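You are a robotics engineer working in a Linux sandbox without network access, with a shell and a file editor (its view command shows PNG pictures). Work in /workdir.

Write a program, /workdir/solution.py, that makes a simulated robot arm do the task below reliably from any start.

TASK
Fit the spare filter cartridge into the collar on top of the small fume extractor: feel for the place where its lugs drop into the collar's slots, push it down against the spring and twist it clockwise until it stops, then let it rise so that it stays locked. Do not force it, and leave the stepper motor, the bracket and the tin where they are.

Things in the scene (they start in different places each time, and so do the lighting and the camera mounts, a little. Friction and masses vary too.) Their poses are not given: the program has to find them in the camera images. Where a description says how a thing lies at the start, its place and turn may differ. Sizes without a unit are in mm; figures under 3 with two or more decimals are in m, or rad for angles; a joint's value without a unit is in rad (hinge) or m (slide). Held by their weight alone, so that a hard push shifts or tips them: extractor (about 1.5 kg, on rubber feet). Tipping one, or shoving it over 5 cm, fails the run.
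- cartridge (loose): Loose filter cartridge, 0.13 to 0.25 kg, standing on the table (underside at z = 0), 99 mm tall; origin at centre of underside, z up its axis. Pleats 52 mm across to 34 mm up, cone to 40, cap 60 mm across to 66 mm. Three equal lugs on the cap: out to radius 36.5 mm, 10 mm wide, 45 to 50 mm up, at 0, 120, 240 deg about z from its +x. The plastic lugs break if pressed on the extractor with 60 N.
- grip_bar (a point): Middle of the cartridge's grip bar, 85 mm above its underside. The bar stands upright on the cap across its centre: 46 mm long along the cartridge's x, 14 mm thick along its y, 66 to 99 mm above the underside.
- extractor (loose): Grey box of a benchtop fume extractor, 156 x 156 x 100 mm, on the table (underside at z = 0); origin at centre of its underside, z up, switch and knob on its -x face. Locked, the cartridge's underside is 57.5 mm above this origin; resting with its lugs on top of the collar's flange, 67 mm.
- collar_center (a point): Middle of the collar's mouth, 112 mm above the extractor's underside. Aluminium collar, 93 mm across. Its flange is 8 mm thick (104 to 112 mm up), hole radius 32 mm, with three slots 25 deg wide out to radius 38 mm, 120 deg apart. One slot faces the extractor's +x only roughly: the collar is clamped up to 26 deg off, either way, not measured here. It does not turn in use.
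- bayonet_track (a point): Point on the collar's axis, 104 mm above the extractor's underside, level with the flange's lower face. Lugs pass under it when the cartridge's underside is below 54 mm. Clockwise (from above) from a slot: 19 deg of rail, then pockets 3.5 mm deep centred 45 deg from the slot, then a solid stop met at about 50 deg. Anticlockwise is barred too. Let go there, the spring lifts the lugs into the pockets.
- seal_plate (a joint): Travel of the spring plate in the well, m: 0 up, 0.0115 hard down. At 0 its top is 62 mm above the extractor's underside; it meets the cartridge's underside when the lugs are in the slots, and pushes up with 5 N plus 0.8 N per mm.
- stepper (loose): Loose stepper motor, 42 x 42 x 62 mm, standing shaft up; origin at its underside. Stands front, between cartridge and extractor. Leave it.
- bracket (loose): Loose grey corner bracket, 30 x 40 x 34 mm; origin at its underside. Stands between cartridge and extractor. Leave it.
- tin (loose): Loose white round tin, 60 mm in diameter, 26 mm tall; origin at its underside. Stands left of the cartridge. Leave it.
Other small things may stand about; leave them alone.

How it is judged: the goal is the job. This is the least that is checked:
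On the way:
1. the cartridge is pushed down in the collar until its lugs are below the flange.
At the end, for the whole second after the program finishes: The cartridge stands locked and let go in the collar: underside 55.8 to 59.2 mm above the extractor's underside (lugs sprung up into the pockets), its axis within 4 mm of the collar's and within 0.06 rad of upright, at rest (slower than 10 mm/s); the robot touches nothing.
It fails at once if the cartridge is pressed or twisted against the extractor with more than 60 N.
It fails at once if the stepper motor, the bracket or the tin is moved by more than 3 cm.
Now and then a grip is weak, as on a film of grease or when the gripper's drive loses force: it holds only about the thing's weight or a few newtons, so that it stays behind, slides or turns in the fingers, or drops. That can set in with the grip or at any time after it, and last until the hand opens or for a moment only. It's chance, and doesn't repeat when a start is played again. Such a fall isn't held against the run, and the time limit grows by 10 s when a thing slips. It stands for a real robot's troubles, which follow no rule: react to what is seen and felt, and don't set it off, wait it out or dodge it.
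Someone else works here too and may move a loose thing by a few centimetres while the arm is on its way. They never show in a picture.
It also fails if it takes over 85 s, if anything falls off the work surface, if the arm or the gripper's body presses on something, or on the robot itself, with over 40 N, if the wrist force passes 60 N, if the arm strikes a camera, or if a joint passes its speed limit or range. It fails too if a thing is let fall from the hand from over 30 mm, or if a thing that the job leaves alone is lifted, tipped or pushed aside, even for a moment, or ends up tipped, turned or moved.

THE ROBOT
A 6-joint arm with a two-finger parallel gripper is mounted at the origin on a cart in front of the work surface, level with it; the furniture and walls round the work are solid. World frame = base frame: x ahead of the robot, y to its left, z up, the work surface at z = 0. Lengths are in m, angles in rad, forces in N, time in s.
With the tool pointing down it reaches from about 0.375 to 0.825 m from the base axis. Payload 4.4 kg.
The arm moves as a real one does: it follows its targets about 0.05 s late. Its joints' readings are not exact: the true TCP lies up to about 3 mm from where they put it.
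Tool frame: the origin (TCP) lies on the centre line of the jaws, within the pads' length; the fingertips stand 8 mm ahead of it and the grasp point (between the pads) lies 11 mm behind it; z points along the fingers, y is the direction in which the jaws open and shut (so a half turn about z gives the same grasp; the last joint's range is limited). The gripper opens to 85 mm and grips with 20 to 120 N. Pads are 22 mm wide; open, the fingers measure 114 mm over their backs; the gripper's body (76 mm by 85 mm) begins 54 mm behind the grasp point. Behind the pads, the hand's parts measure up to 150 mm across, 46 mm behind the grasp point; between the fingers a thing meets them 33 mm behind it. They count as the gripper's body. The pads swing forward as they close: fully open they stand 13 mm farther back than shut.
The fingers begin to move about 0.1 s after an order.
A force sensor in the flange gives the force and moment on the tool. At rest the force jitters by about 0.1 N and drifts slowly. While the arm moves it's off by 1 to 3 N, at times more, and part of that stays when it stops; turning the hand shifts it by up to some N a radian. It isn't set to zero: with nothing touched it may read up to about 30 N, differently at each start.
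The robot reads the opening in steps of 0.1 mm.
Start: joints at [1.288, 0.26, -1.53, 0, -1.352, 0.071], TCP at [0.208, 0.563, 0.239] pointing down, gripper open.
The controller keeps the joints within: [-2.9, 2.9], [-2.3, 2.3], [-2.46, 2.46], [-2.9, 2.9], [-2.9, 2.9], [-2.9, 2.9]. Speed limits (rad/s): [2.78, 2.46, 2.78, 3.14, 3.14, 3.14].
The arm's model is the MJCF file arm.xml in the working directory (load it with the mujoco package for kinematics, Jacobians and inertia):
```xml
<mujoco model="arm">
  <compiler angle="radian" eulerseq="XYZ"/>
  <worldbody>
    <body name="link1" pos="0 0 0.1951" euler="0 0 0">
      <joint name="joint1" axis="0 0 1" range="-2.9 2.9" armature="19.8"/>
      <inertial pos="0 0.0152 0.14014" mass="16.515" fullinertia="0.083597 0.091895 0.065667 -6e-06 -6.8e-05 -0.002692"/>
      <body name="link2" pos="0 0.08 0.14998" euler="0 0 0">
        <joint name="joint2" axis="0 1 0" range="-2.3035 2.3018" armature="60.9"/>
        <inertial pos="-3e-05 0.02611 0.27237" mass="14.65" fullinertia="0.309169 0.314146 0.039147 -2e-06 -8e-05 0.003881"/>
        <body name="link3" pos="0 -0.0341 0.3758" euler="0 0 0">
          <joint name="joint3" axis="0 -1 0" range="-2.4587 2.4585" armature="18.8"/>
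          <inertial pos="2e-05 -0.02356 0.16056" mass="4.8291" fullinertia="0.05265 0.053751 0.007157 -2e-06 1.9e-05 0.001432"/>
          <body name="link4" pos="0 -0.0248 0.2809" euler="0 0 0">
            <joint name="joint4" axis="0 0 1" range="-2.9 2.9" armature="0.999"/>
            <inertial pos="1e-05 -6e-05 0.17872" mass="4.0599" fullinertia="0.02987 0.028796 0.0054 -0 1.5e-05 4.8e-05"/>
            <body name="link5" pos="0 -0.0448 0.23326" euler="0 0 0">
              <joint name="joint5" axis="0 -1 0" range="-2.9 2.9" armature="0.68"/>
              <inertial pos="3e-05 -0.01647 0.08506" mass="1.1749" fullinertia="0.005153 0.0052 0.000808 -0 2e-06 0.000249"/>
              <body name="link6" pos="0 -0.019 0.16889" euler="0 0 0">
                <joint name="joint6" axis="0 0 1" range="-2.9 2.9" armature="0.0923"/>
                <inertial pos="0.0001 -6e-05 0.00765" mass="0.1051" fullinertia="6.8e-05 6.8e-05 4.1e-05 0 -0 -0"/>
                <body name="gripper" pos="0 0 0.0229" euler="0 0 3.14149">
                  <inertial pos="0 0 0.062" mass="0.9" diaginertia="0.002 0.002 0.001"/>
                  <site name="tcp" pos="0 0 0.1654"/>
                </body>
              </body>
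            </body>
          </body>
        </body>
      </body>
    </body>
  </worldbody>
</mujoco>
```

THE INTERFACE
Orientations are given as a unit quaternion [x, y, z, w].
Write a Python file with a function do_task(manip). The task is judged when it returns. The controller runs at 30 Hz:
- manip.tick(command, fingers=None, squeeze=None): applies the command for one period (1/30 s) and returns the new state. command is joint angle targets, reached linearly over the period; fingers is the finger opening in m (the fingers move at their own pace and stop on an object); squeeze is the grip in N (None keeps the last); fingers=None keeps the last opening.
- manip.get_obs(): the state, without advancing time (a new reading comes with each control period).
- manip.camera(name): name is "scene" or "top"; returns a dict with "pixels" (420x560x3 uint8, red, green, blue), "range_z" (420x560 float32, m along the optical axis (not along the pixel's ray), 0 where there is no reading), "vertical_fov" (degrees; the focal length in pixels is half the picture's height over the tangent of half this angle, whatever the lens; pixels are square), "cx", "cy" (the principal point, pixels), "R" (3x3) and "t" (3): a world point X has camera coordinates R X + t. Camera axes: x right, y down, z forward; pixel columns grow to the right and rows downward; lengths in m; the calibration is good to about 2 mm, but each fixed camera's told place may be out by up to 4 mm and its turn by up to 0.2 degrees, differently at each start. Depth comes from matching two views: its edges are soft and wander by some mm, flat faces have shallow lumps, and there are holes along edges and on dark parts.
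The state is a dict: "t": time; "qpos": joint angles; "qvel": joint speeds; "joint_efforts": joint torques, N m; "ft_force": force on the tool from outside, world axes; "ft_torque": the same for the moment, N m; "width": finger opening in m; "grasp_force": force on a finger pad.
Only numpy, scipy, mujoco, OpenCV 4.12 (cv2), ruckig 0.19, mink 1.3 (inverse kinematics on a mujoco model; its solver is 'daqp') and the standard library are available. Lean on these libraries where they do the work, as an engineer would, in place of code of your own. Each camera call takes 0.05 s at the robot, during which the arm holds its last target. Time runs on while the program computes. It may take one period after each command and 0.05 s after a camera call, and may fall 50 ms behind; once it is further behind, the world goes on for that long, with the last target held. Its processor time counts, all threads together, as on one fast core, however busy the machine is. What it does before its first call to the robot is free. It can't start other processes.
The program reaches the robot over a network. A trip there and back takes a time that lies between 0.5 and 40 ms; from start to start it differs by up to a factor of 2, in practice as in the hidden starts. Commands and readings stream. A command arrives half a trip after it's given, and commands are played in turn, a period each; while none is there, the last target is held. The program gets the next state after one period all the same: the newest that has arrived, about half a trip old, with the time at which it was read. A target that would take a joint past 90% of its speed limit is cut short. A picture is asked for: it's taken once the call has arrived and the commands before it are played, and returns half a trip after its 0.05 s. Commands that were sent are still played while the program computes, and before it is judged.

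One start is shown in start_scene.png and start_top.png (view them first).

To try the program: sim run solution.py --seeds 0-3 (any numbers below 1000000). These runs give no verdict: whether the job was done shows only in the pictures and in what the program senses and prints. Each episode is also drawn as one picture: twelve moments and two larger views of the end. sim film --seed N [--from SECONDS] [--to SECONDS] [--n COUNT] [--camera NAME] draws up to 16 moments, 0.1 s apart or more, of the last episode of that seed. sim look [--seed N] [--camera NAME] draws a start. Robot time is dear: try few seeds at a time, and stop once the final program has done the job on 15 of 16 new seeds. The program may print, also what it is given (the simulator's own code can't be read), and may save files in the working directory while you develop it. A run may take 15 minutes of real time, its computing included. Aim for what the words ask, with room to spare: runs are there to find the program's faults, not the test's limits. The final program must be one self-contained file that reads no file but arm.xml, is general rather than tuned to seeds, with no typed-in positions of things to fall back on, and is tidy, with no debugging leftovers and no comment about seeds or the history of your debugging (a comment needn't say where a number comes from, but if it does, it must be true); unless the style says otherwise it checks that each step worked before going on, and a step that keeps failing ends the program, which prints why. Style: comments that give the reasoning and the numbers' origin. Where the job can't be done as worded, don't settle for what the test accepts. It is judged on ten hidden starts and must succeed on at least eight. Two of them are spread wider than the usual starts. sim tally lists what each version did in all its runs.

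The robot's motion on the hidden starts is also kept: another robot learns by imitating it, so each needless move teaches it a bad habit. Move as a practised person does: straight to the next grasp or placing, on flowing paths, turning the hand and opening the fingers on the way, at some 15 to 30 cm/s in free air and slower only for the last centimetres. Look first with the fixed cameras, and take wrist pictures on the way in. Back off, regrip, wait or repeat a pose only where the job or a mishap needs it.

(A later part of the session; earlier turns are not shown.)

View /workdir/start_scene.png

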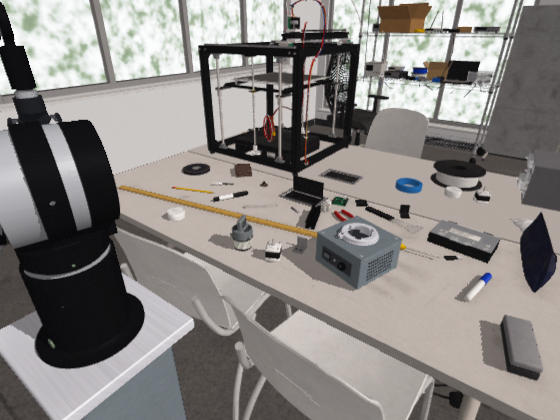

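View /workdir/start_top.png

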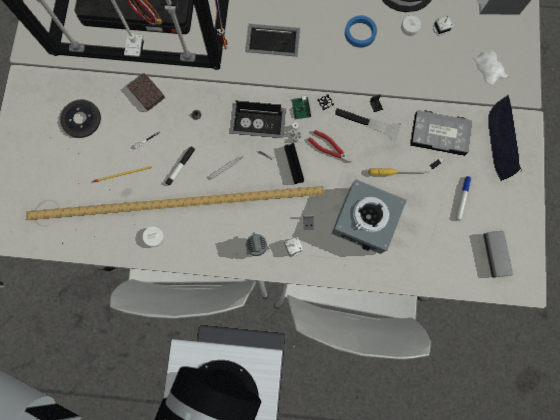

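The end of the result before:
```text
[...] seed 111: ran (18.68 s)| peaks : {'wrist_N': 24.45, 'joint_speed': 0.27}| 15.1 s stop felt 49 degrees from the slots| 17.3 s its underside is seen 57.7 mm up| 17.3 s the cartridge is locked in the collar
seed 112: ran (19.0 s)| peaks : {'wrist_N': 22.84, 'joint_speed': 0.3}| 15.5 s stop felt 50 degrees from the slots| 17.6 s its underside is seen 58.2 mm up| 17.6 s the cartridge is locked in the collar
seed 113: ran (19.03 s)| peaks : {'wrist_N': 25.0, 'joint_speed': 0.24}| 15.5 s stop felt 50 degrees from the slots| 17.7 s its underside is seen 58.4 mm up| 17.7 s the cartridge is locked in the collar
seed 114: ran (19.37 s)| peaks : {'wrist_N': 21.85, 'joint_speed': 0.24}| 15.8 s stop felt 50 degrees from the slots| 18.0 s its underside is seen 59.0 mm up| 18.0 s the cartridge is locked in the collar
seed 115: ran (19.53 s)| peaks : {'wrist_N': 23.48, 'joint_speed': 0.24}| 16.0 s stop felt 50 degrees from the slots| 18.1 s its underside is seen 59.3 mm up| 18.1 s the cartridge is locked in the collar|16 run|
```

```bash
cd /workdir; python - <<'E'
import glob,cv2,os,numpy as np
ims=[]
for s in range(100,116):
    f=max(glob.glob(f'pics/film_*_{s}.png'),key=os.path.getmtime);ims.append(cv2.resize(cv2.imread(f)[825:1035,790:1110],None,fx=1.5,fy=1.5))
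cv2.imwrite('dev/a.png',np.vstack([np.hstack(ims[i*4:i*4+4]) for i in range(4)]))
E
sim tally | tail -12; sed -n '1,/^class Job/p' solution.py; grep -n -i -E 'seed|dev|debug' solution.py
```

View /workdir/dev/a.png

```text
version 12, dev/t.py: 1 runs, on seeds 41; peak wrist force 26 N, highest fall 0 mm, largest shift of a thing to be left alone 0 mm
version 13, dev/t.py: 1 runs, on seeds 42; peak wrist force 26 N, highest fall 0 mm, largest shift of a thing to be left alone 0 mm
version 14, dev/t.py: 1 runs, on seeds 43; peak wrist force 26 N, highest fall 0 mm, largest shift of a thing to be left alone 0 mm
version 15, dev/t.py: 1 runs, on seeds 44; peak wrist force 28 N, highest fall 7 mm, largest shift of a thing to be left alone 0 mm
version 16, dev/t.py: 1 runs, on seeds 45; peak wrist force 26 N, highest fall 0 mm, largest shift of a thing to be left alone 0 mm
version 17, dev/t.py: 1 runs, on seeds 46; peak wrist force 22 N, highest fall 0 mm, largest shift of a thing to be left alone 0 mm
version 18, dev/t.py: 1 runs, on seeds 47; peak wrist force 25 N, highest fall 44 mm, largest shift of a thing to be left alone 0 mm
version 19, dev/t.py: 1 runs, on seeds 48; peak wrist force 49 N, highest fall 0 mm, largest shift of a thing to be left alone 0 mm
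version 20, dev/t.py: 1 runs, on seeds 48; peak wrist force 22 N, highest fall 0 mm, largest shift of a thing to be left alone 0 mm
version 21, dev/t.py: 1 runs, on seeds 49; peak wrist force 21 N, highest fall 14 mm, largest shift of a thing to be left alone 0 mm
version 22, dev/t.py: 1 runs, on seeds 50; peak wrist force 25 N, highest fall 0 mm, largest shift of a thing to be left alone 0 mm
version 23, solution.py as it stands: 16 runs, on seeds 100-115; peak wrist force 26 N, highest fall 0 mm, largest shift of a thing to be left alone 0 mm
"""Fit the filter cartridge into the fume extractor's bayonet collar.

The fixed cameras find the cartridge, the collar and its slots. The hand takes the cartridge
by its grip bar and carries it over the collar, where one more picture lines the two up. From
there on it works by feel: down through the slots to the end of the spring's travel, clockwise
to the stop, up into the pockets.

A pose is an array (x, y, z, yaw). The hand's yaw is that of its x axis, along the grip bar.
"""
import cv2
import mink
import mujoco
import numpy as np
import ruckig
from scipy import ndimage
from scipy.optimize import least_squares
from scipy.spatial.transform import Rotation

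MM, DEG, DT = 1e-3, np.pi / 180, 1 / 30
UP = np.array([0., 0., 1., 0.])
TURN = np.array([0., 0., 0., 1.])

# Sizes from the task's description.
BAR_THICKNESS, CAP_TOP, CARTRIDGE_TOP = 14 * MM, 66 * MM, 99 * MM
BOX_HALF, BOX_TOP, COLLAR_TOP = 78 * MM, 100 * MM, 112 * MM
LUG_PITCH, TWIST = 120 * DEG, 50 * DEG
TIP_AHEAD, FLANGE_TO_TCP = 8 * MM, 165.4 * MM
# Heights of the cartridge's underside: cone level with the mouth, lugs on the flange,
# on the spring plate, locked, and with the plate hard down.
CONE_IN, ON_FLANGE, ON_PLATE, LOCKED, HARD_DOWN = np.array([78, 67, 62, 57.5, 50.5]) * MM

# TCP above the held cartridge's underside. The fingertips clear the cap by 4 mm, more than the
# arm's 3 mm error, and a cartridge that slides up in the fingers can go no further than that.
GRIP = CAP_TOP + TIP_AHEAD + 4 * MM
SQUEEZE = 50.       # N; on 22 mm pads that holds 1.1 N m, enough to feel the stop
WEIGHT = 1.9        # N, the middle of the cartridge's range
# A cartridge can slide 29 mm down the pads before it drops; even then it must clear the collar.
HOVER = COLLAR_TOP + 33 * MM
# From this far above the grip the fingers do not hide the bar from the scene camera, which
# looks down at about 25 degrees.
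LOOK = 70 * MM


class Failed(Exception):
    """The job cannot go on."""


class Lost(Exception):
    """The cartridge is not in the hand."""


class Stuck(Exception):
    """The cartridge is in the collar but does not follow the hand as it should."""


def wrap(angle, period=2 * np.pi):
    """The angle reduced to within half a period of zero."""
    return (angle + period / 2) % period - period / 2


def rot_z(angle):
    c, s = np.cos(angle), np.sin(angle)
    return np.array([[c, -s, 0], [s, c, 0], [0, 0, 1]])


def polar(radius, angle, z=0.):
    radius, angle, z = np.broadcast_arrays(radius, angle, z)
    return np.stack([radius * np.cos(angle), radius * np.sin(angle), z], -1)


def unit(vector):
    return vector / max(np.linalg.norm(vector), 1e-9)


# ------------------------------------------------------------------------------------ seeing

class Camera:
    """A fixed camera and its latest picture, levelled on the work surface."""

    def __init__(self, manip, name):
        self.manip, self.name = manip, name
        shot = manip.camera(name)
        depth = shot['range_z']
        rows, cols = depth.shape
        self.focal = rows / 2 / np.tan(np.radians(shot['vertical_fov']) / 2)
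        self.centre = np.array([shot['cx'], shot['cy']])
        self.R = np.array(shot['R'])
        self.eye = -self.R.T @ shot['t']
        rays = np.ones((rows, cols, 3), np.float32)
        rays[..., 0] = (np.arange(cols) - shot['cx']) / self.focal
        rays[..., 1] = (np.arange(rows)[:, None] - shot['cy']) / self.focal

        # The table is known to lie at z = 0, so its apparent slope is the error in the camera's
        # told tilt, and its apparent height gives the depth's scale.
        table = (rays[::3, ::3] * depth[::3, ::3, None]).reshape(-1, 3) @ self.R + self.eye
        x, y, z = table.T
        table = table[(abs(z) < .02) & (x > .35) & (x < 1.2) & (abs(y) < .7)]
        terms = np.c_[table[:, :2] - self.eye[:2], np.ones(len(table))]
        flat = np.ones(len(table), bool)
        for tolerance in np.array([10, 6, 5, 4, 4]) * MM:
            plane = np.linalg.lstsq(terms[flat], table[flat, 2], rcond=None)[0]
            flat = abs(terms @ plane - table[:, 2]) < tolerance
        self.R = self.R @ Rotation.from_rotvec([plane[1], -plane[0], 0]).as_matrix()
        self.rays = rays @ (self.R * self.eye[2] / (self.eye[2] - plane[2])).astype(np.float32)
        self._keep(shot)

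    def look(self):
        self._keep(self.manip.camera(self.name))

    def _keep(self, shot):
        depth = np.where(shot['range_z'] > 0, shot['range_z'], np.nan)
        self.cloud = self.rays * depth[..., None] + self.eye.astype(np.float32)
        self.grey = cv2.cvtColor(shot['pixels'], cv2.COLOR_RGB2GRAY).astype(np.float32)

    def sample(self, image, points):
        """The image's values where the given world points appear in it."""
        local = (points - self.eye) @ self.R.T
        pixel = local[..., :2] / local[..., 2:] * self.focal + self.centre
        return ndimage.map_coordinates(image, [pixel[..., 1], pixel[..., 0]], order=1, mode='nearest')

    def points(self, low, high, around=(0., 0.), radius=.87):
        """Points between two heights near a place; by default all that the arm can reach."""
        height = self.cloud[..., 2]
        found = self.cloud[(height > low) & (height < high)].astype(float)
        # Behind x = 0.25 are only the robot and the chairs.
        return found[(np.hypot(*(found[:, :2] - around).T) < radius) & (found[:, 0] > .25)]


def clusters(points, cell=6 * MM, least=15):
    """Groups of points that hang together as seen from above."""
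    if len(points) < least:
        return []
    index = ((points[:, :2] - points[:, :2].min(0)) / cell).astype(int)
    grid = np.zeros(index.max(0) + 1, bool)
    grid[tuple(index.T)] = True
    labels = ndimage.label(grid, np.ones((3, 3)))[0][tuple(index.T)]
    return [points[labels == k] for k in np.flatnonzero(np.bincount(labels) >= least)]


def corner(a, b):
    """Signed distance to the overlap of two shapes whose faces meet at right angles."""
    return np.hypot(np.maximum(a, 0), np.maximum(b, 0)) + np.minimum(np.maximum(a, b), 0)


def cartridge_distance(points):
    """Signed distance to the cartridge in its own frame; the small lugs are left out."""
    x, y, z = points.T
    radius = np.interp(z, [34 * MM, 40 * MM], [26 * MM, 30 * MM])
    body = corner(np.hypot(x, y) - radius, abs(z - CAP_TOP / 2) - CAP_TOP / 2)
    bar = corner(corner(abs(x) - 23 * MM, abs(y) - BAR_THICKNESS / 2),
                 np.maximum(z - CARTRIDGE_TOP, CAP_TOP / 2 - z))
    return np.minimum(body, bar)


def box_distance(points):
    x, y, z = points.T
    return corner(corner(abs(x) - BOX_HALF, abs(y) - BOX_HALF), z - BOX_TOP)


def fit(distance, points, start, free):
    """Move the free ones of (x, y, z, yaw, lean about own y) until a shape meets the points.

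    Returns all five, and the mean distance that is left. The loss is robust beyond 2 mm
    because soft depth edges scatter points off every surface.
    """
    pose, free = np.r_[start, 0.][:5], list(free)

    def gaps(values):
        pose[free] = values
        c, s = np.cos(pose[4]), np.sin(pose[4])
        return distance((points - pose[:3]) @ (rot_z(pose[3]) @ [[c, 0, s], [0, 1, 0], [-s, 0, c]]))

    result = least_squares(gaps, pose[free], loss='soft_l1', f_scale=2 * MM, xtol=1e-5, ftol=1e-4,
                           x_scale=np.array([1, 1, 1, 30, 30])[free], max_nfev=25)
    pose[free] = result.x
    return pose, np.mean(abs(result.fun))


def find_standing(camera, base=0., **region):
    """Pose (yaw to within a half turn) of the cartridge on the table or in the collar, or None."""
    best, least = None, 5 * MM       # true fits leave 1.5 to 3.7 mm
    for bar in clusters(camera.points(base + 78 * MM, base + 108 * MM, **region)):
        if np.ptp(bar[:, :2], axis=0).max() > .09:
            continue
        middle = np.median(bar[:, :2], axis=0)
        floor = COLLAR_TOP + 5 * MM if base else 12 * MM
        body = camera.points(floor, base + 108 * MM, middle, 44 * MM)
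        if len(body) < 120:
            continue
        # Place the round body first, then try the bar all round before refining both.
        pose = fit(cartridge_distance, body, [*middle, base, 0.], (0, 1))[0]
        upper = body[body[:, 2] > base + CAP_TOP + 5 * MM] - pose[:3]
        pose[3] = min(np.arange(0, 180, 12) * DEG,
                      key=lambda yaw: np.minimum(abs(cartridge_distance(upper @ rot_z(yaw))), 8 * MM).sum())
        pose, gap = fit(cartridge_distance, body, pose, (0, 1, 3))
        if gap < least:
            best, least = pose[:4], gap
    return best


def lug_yaw(top, pose):
    """Which end of the bar has a lug under it: the lugs raise the depth just outside the cap."""
    angles = pose[3] + (60 * np.arange(6)[:, None, None] + np.array([[-6], [0], [6]])) * DEG
    spots = pose[:3] + polar(np.array([33, 35, 37]) * MM, angles, 50 * MM)
    height = np.nan_to_num(top.cloud[..., 2] - pose[2], nan=30 * MM)
    raised = np.clip(top.sample(height, spots), 0, 50 * MM).mean((1, 2))
    return pose[3] if raised[::2].sum() > raised[1::2].sum() else pose[3] + np.pi


def find_box(camera, **region):
    """Pose of the extractor's box (yaw to within a quarter turn), or None."""
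    for lid in clusters(camera.points(BOX_TOP - 12 * MM, COLLAR_TOP + 6 * MM, **region), least=600):
        # Stray depth points would inflate the outline, so only well filled cells count.
        cells, counts = np.unique(np.floor(lid[:, :2] / (8 * MM)) @ [1, 1j], return_counts=True)
        cells = (cells[counts >= 3] + .5 + .5j) * 8 * MM
        if len(cells) < 100:
            continue
        middle, sides, angle = cv2.minAreaRect(np.c_[cells.real, cells.imag].astype(np.float32))
        if max(abs(np.array(sides) - 2 * BOX_HALF)) > 35 * MM:
            continue
        walls = camera.points(20 * MM, BOX_TOP - 10 * MM, middle, .125)
        start = np.array([*middle, 0, angle * DEG])
        walls = walls[abs(box_distance((walls - start[:3]) @ rot_z(start[3]))) < 15 * MM]
        if camera.name == 'top' or len(walls) < 100:      # too little of the walls shows
            return start
        return fit(box_distance, walls[::2], start, (0, 1, 3))[0][:4]
    return None


def mouth_outline(margin):
    """Points round the collar's mouth and slots, `margin` out from the edge on the metal."""
    angles = np.arange(0, 360, 4) * DEG
    from_slot = abs(wrap(angles, LUG_PITCH))
    radii = np.array([34, 35, 36]) * MM
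    sides = [polar(radii, slot * LUG_PITCH + side * (12.5 * DEG + margin / radii))
             for slot in range(3) for side in (-1, 1)]
    return np.vstack([polar(32 * MM + margin, angles[from_slot > 17 * DEG]),
                      polar(38 * MM + margin, angles[from_slot < 9 * DEG]), *sides])


def find_collar(camera, near):
    """Pose of the collar (yaw of a slot) from the bright flange's edge round the dark well."""
    def brightness(poses, outline):
        spots = (poses[:, :2] @ [1, 1j])[:, None] + np.exp(1j * poses[:, 3:]) * (outline[:, :2] @ [1, 1j])
        return camera.sample(camera.grey, np.stack(np.broadcast_arrays(spots.real, spots.imag, COLLAR_TOP), -1))

    best = np.array([*near[:2], COLLAR_TOP, 0.])
    for step, count, turn, turns in ((3 * MM, 3, 10 * DEG, 6), (MM, 2, 3 * DEG, 2), (.4 * MM, 2, DEG, 2)):
        shifts = np.arange(-count, count + 1) * step
        grid = np.meshgrid(shifts, shifts, 0., np.arange(-turns, turns + 1) * turn)
        poses = best + np.stack(grid, -1).reshape(-1, 4)
        metal = brightness(poses, mouth_outline(1.8 * MM))      # about two thirds of a pixel
        well = brightness(poses, mouth_outline(-1.8 * MM))
        # Saturating the contrast makes the well's lit wall count as much as its black floor.
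        scores = np.tanh((metal - well) / (.3 * np.median(metal, axis=1, keepdims=True) + 1)).mean(1)
        best = poses[scores.argmax()]
    return best, scores.max()


def hand_error(scene, hand):
    """Where the camera sees the hand, less where the joints put it, from the round wrist."""
    def distance(points):
        # In the depth pictures the gripper's base is about 75 mm across, the link above it 64.
        return np.hypot(*points[:, :2].T) - np.where(points[:, 2] < .18, 37.5 * MM, 32 * MM)

    points = np.vstack([scene.points(hand[2] + low, hand[2] + high, hand[:2], 55 * MM)
                        for low, high in ((.125, .158), (.2, .25))])
    if len(points) < 100:
        return None
    return fit(distance, points[::2], hand, (0, 1))[0][:4] - hand


def find_held(scene, hand):
    """Pose of the cartridge that hangs in the hand, and its lean between the pads; or None."""
    points = scene.points(COLLAR_TOP + 8 * MM, hand[2], hand[:2], 52 * MM)
    x, y, z = ((points - hand[:3]) @ rot_z(hand[3])).T
    points = points[(abs(x) > 16 * MM) | (abs(y) > 28 * MM) | (z < -TIP_AHEAD - 2 * MM)]    # not the fingers
    if len(points) < 120:
        return None
    upright = fit(cartridge_distance, points, hand - GRIP * UP, (0, 1, 2))[0]
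    leaning = fit(cartridge_distance, points, upright, (0, 1, 2, 4))[0]
    return leaning if abs(leaning[4]) > 5 * DEG else upright        # a smaller lean is noise


# ------------------------------------------------------------------------------------ moving

class Servos:
    """Offsets the joint targets so that the servos supply the coming friction and inertia.

    Without this a joint that reverses stands still until its servo has wound up. That bends a
    straight descent by several mm, and in contact, where the servos' integrators stop, a small
    move is not made at all.
    """

    # Measured on the arm with small steps and steady moves: proportional gain (N m/rad), time
    # constants (s), and friction (N m and N m s/rad; the dry part rounded down).
    GAIN = np.array([6000., 8000., 5000., 1500., 1400., 400.])
    DERIVATIVE_TIME = np.array([.065, .07, .045, .02, .02, .005])
    INTEGRAL_TIME, TARGET_LAG = .25, .035
    DRY = np.array([18., 33.5, 24.5, 0., 6., .6])
    VISCOUS = np.array([15., 36., 30., 0., 3., .2])

    def __init__(self, model, data, obs):
        self.model, self.data = model, data
        self.integral = obs['joint_efforts'] - data.qfrc_bias
        self.friction = np.clip(self.integral, -self.DRY, self.DRY)
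        self.speed, self.lead = np.zeros((2, 6))
        self.winding = [np.zeros(6)] * 3        # the last periods', which no reading shows yet
        self.sent, self.lagged = [obs['qpos']] * 3, obs['qpos']

    def targets(self, joints, speed):
        self.friction = np.where(abs(speed) > 5e-4, self.DRY * np.sign(speed), self.friction)
        inertia = np.zeros(6)
        mujoco.mj_mulM(self.model, self.data, inertia, np.clip((speed - self.speed) / DT, -2, 2))
        self.speed = speed
        wanted = (self.friction + self.VISCOUS * speed + inertia - self.integral) / self.GAIN
        self.lead += (wanted - self.lead) * DT / (DT + self.DERIVATIVE_TIME)
        self.sent = self.sent[1:] + [joints + self.lead]
        return self.sent[-1]

    def follow(self, obs, load, hand_speed):
        """Keep track of the integrators. `load` is the contact force, or None in free air."""
        # They were seen to stop above 0.16 m/s, and to fade out between 5 and 10 N of contact.
        running = (hand_speed < .16) * np.clip((10 - (load or 0)) / 5, 0, 1)
        self.winding = self.winding[1:] + [running * self.GAIN * self.lead * DT / self.INTEGRAL_TIME]
        self.integral += self.winding[-1]
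        played = .8 * self.sent[1] + .2 * self.sent[0]      # readings lag commands by 1.2 periods
        self.lagged = self.lagged + (played - self.lagged) * DT / (DT + self.TARGET_LAG)
        if load is not None:
            # Moves in contact are slow enough to correct the prediction by the joints' efforts.
            rate = (played - self.lagged) / self.TARGET_LAG - obs['qvel']
            known = self.GAIN * (self.lagged - obs['qpos'] + self.DERIVATIVE_TIME * rate)
            measured = obs['joint_efforts'] - self.data.qfrc_bias - known + sum(self.winding)
            self.integral += .35 * (measured - self.integral)


class Arm:
    """Steers the hand, pointing down, through poses, and reads the wrist.

    `goal` is the pose last commanded and `pose` the one last read. `feeling` is set while the
    hand moves slowly and may be in contact.
    """

    # Along a path a radian of turn counts as this many metres.
    METRIC = np.array([1., 1., 1., .2])
    # Turning the hand was seen to shift the wrist's zero by up to about this per radian (N, N m).
    DRIFT = np.array([8., 8., 0., .3, .3, .45])

    def __init__(self, model, manip):
        self.manip, self.model, self.data = manip, model, mujoco.MjData(model)
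        self.ik = mink.Configuration(model)
        self.task = mink.FrameTask('tcp', 'site', position_cost=1., orientation_cost=1.)
        self.limits = [mink.ConfigurationLimit(model)]
        self.fingers, self.feeling = None, False
        self.zero, self.goal = np.zeros(6), np.zeros(4)
        self._read(manip.get_obs())
        self.ik.update(self.obs['qpos'])
        self.servos = Servos(model, self.data, self.obs)
        self.goal, self.velocity = self.pose.copy(), np.zeros(4)

    def _read(self, obs):
        self.obs = obs
        self.data.qpos[:] = obs['qpos']
        mujoco.mj_forward(self.model, self.data)
        axes = self.data.site('tcp').xmat
        yaw = self.goal[3] + wrap(np.arctan2(axes[3], axes[0]) - self.goal[3])
        self.pose = np.r_[self.data.site('tcp').xpos, yaw]
        self.force, self.moment = np.split(np.r_[obs['ft_force'], obs['ft_torque']] - self.zero, 2)

    def tare(self, weight=0.):
        """Count the present reading as touching nothing, but for a weight yet to be taken up."""
        obs = self.manip.get_obs()
        self.zero = np.r_[obs['ft_force'] - [0, 0, weight], obs['ft_torque']]
        self._read(obs)

    def step(self, goal):
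        """Command a pose for one period."""
        self.velocity, self.goal = (goal - self.goal) / DT, np.array(goal)
        turn = mink.SO3.from_matrix(rot_z(goal[3]) @ np.diag([1., -1., -1.]))
        self.task.set_target(mink.SE3.from_rotation_and_translation(turn, self.goal[:3]))
        before = self.ik.q.copy()
        for _ in range(2):
            self.ik.integrate_inplace(mink.solve_ik(self.ik, [self.task], 1., 'daqp', 1e-8, limits=self.limits), 1.)
        if np.linalg.norm(self.task.compute_error(self.ik)) > .01:
            raise Failed('the hand cannot reach where it has to go')
        targets = self.servos.targets(self.ik.q, (self.ik.q - before) / DT)
        if self.feeling:
            # A load that grows no faster than the drift can is taken for drift.
            most = self.DRIFT * abs(self.velocity[3]) * DT
            self.zero += np.clip(np.r_[self.force, self.moment], -most, most)
        self._read(self.manip.tick(targets, fingers=self.fingers, squeeze=SQUEEZE))
        load = np.linalg.norm(self.force) if self.feeling else None
        self.servos.follow(self.obs, load, np.linalg.norm(self.velocity[:3]))

    def hold(self, seconds):
        for _ in range(round(seconds / DT)):
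            self.step(self.goal)

    def creep(self, velocity):
        """One period at a velocity, eased into at 0.2 m/s^2 and 3 rad/s^2."""
        most = np.array([.2, .2, .2, 3.]) * DT
        self.step(self.goal + (self.velocity + np.clip(velocity - self.velocity, -most, most)) * DT)

    def path(self, *poses, speed=.28, accel=.6, end_speed=0., rounding=.1):
        """Go through the poses in one flow, with rounded corners; yields after each period."""
        knots = [self.goal, *poses]
        line = [knots[0]]
        u = np.linspace(0, 1, 80)[:, None]
        for k in range(1, len(knots) - 1):
            ends = []
            for other in (k - 1, k + 1):
                leg = knots[other] - knots[k]
                share = .8 if other in (0, len(knots) - 1) else .5
                ends.append(knots[k] + leg * min(share, rounding / (np.linalg.norm(leg * self.METRIC) + 1e-9)))
            line.extend((1 - u) ** 2 * ends[0] + 2 * u * (1 - u) * knots[k] + u ** 2 * ends[1])
        line = np.array([*line, knots[-1]])
        arc = np.r_[0, np.cumsum(np.linalg.norm(np.diff(line, axis=0) * self.METRIC, axis=1))]

        plan, timing = ruckig.InputParameter(1), ruckig.Trajectory(1)
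        plan.target_position, plan.target_velocity = [arc[-1]], [end_speed]
        plan.max_velocity, plan.max_acceleration, plan.max_jerk = [speed], [accel], [5 * accel]
        ruckig.Ruckig(1).calculate(plan, timing)
        count = max(round(timing.duration / DT), 1)
        for k in range(1, count + 1):
            gone = timing.at_time(timing.duration * k / count)[0][0]
            self.step(np.array([np.interp(gone, arc, column) for column in line.T]))
            yield

    def move(self, *poses, **options):
        for _ in self.path(*poses, **options):
            pass

    def brake(self):
        """Come to rest from any speed within 0.2 s."""
        velocity = self.velocity.copy()
        for share in np.linspace(1, 0, 7)[1:]:
            self.step(self.goal + velocity * share * DT)

    def halt(self):
        """Stop at a contact: the targets run ahead of the arm, so they go back to where it is."""
        self.step(np.r_[self.goal[:2], self.pose[2], self.goal[3]])
        self.velocity[:] = 0

    def wrist_angle(self, pose):
        """Roughly the last joint's angle at a pose: the base turns the hand too."""
        def needed(p):
            return np.arctan2(p[1], p[0]) - p[3]
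        return self.ik.q[5] + needed(pose) - needed(self.goal)

    def open(self, width):
        """Open the fingers to at least `width`, and well clear of whatever they hold."""
        self.fingers = min(max(width, self.obs['width'] + 18 * MM), 85 * MM)
        for _ in range(30):
            self.hold(DT)
            if self.obs['width'] > self.fingers - 8 * MM:
                return
        raise Failed('the fingers do not open')

    def close(self):
        """Close the fingers; tells whether they lie flat on the grip bar."""
        self.fingers, flat = 0., 0
        for _ in range(27):
            self.hold(DT)
            flat = flat + 1 if abs(self.obs['width'] - BAR_THICKNESS) < 2 * MM else 0
            if flat == 3:
                return True
        return False


# ----------------------------------------------------------------------------------- the job

class Job:
```

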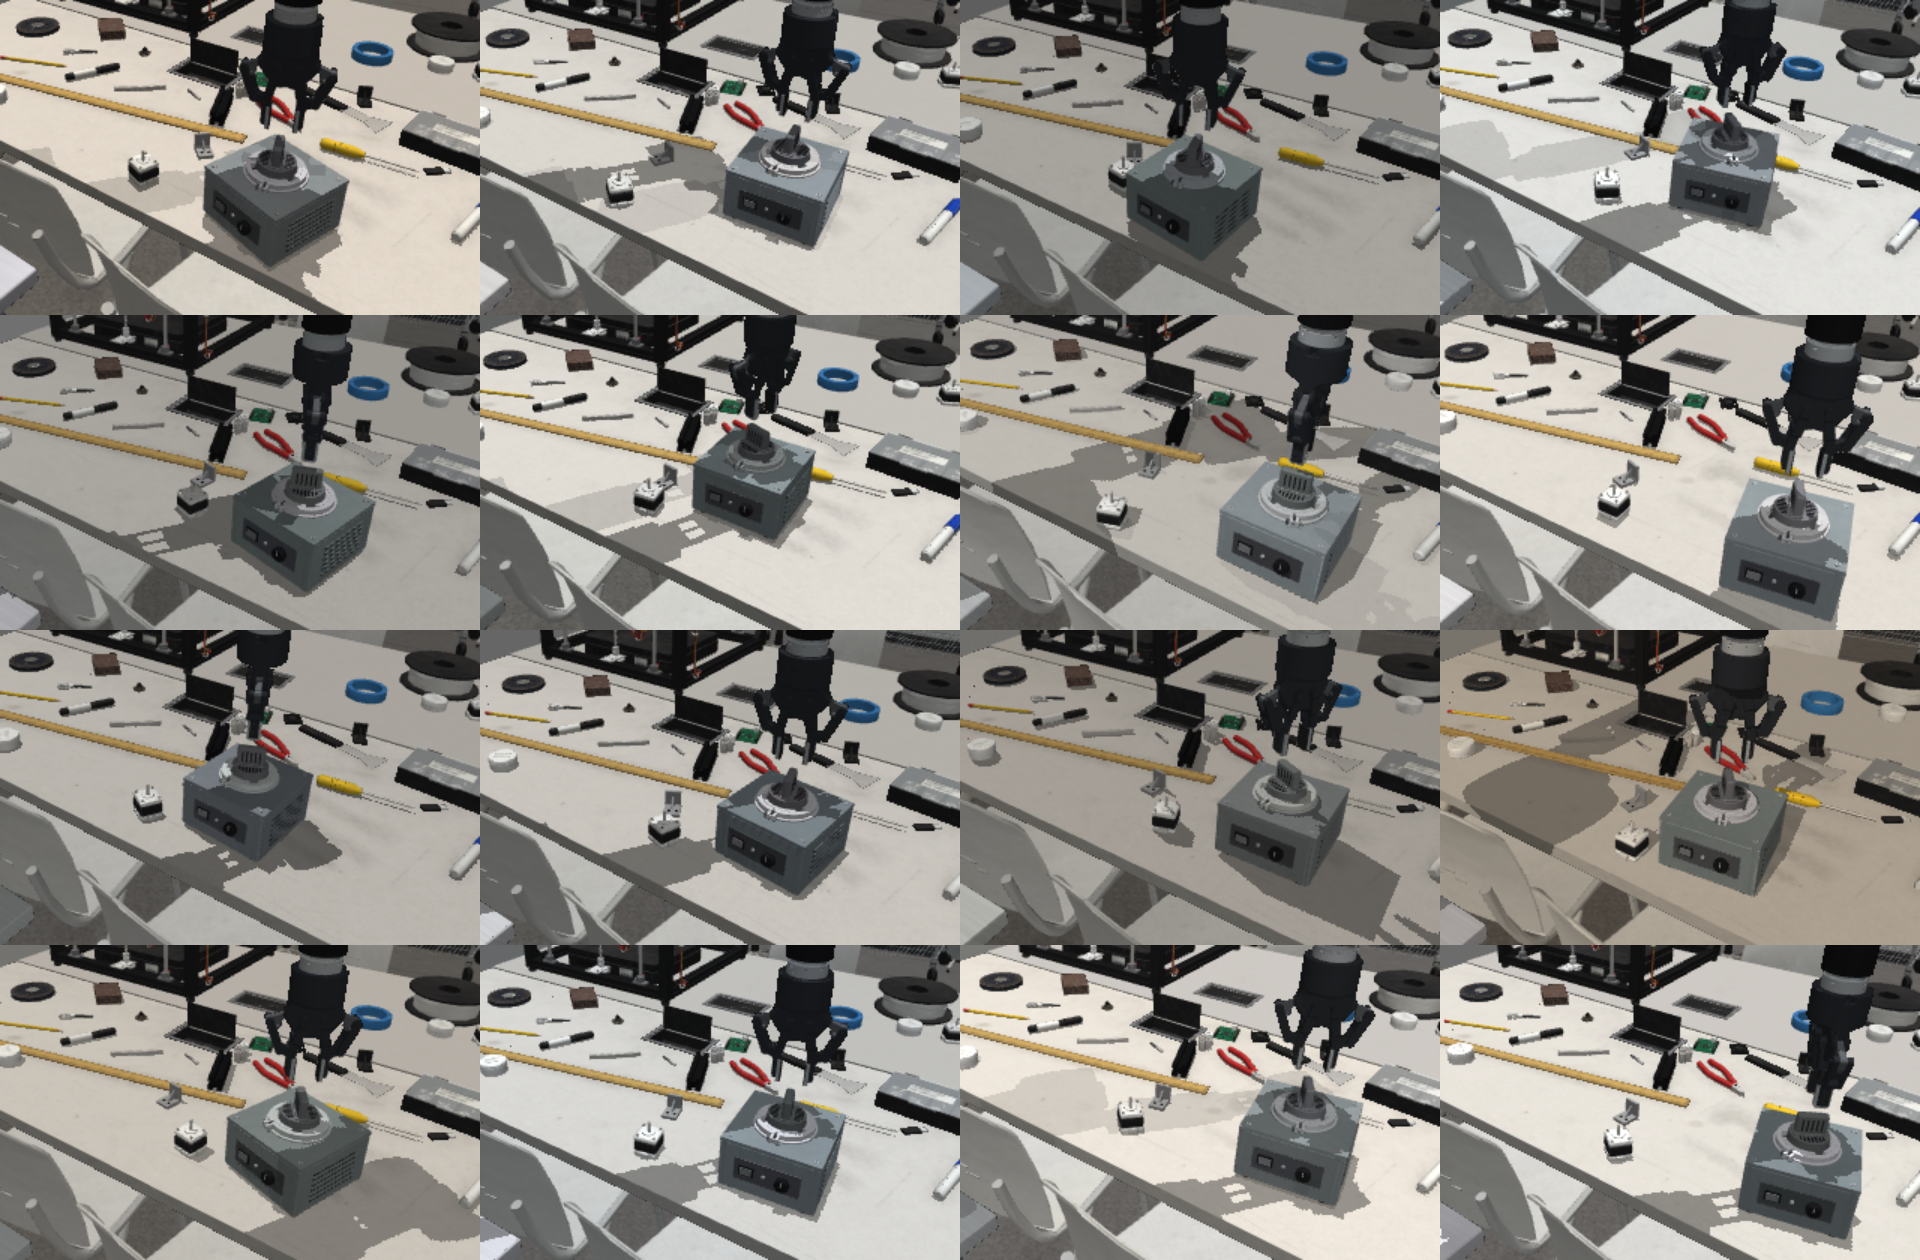

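```bash
cd /workdir; sim tally | head -12; rm -f dev/log*.pkl dev/cap*.pkl; rm -rf __pycache__; ls
```

```text
versions 1-11: 57 runs
version 12, dev/t.py: 1 runs, on seeds 41; peak wrist force 26 N, highest fall 0 mm, largest shift of a thing to be left alone 0 mm
version 13, dev/t.py: 1 runs, on seeds 42; peak wrist force 26 N, highest fall 0 mm, largest shift of a thing to be left alone 0 mm
version 14, dev/t.py: 1 runs, on seeds 43; peak wrist force 26 N, highest fall 0 mm, largest shift of a thing to be left alone 0 mm
version 15, dev/t.py: 1 runs, on seeds 44; peak wrist force 28 N, highest fall 7 mm, largest shift of a thing to be left alone 0 mm
version 16, dev/t.py: 1 runs, on seeds 45; peak wrist force 26 N, highest fall 0 mm, largest shift of a thing to be left alone 0 mm
version 17, dev/t.py: 1 runs, on seeds 46; peak wrist force 22 N, highest fall 0 mm, largest shift of a thing to be left alone 0 mm
version 18, dev/t.py: 1 runs, on seeds 47; peak wrist force 25 N, highest fall 44 mm, largest shift of a thing to be left alone 0 mm
version 19, dev/t.py: 1 runs, on seeds 48; peak wrist force 49 N, highest fall 0 mm, largest shift of a thing to be left alone 0 mm
version 20, dev/t.py: 1 runs, on seeds 48; peak wrist force 22 N, highest fall 0 mm, largest shift of a thing to be left alone 0 mm
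version 21, dev/t.py: 1 runs, on seeds 49; peak wrist force 21 N, highest fall 14 mm, largest shift of a thing to be left alone 0 mm
version 22, dev/t.py: 1 runs, on seeds 50; peak wrist force 25 N, highest fall 0 mm, largest shift of a thing to be left alone 0 mm
arm.xml
dev
pics
solution.py
start_scene.png
start_top.png
```

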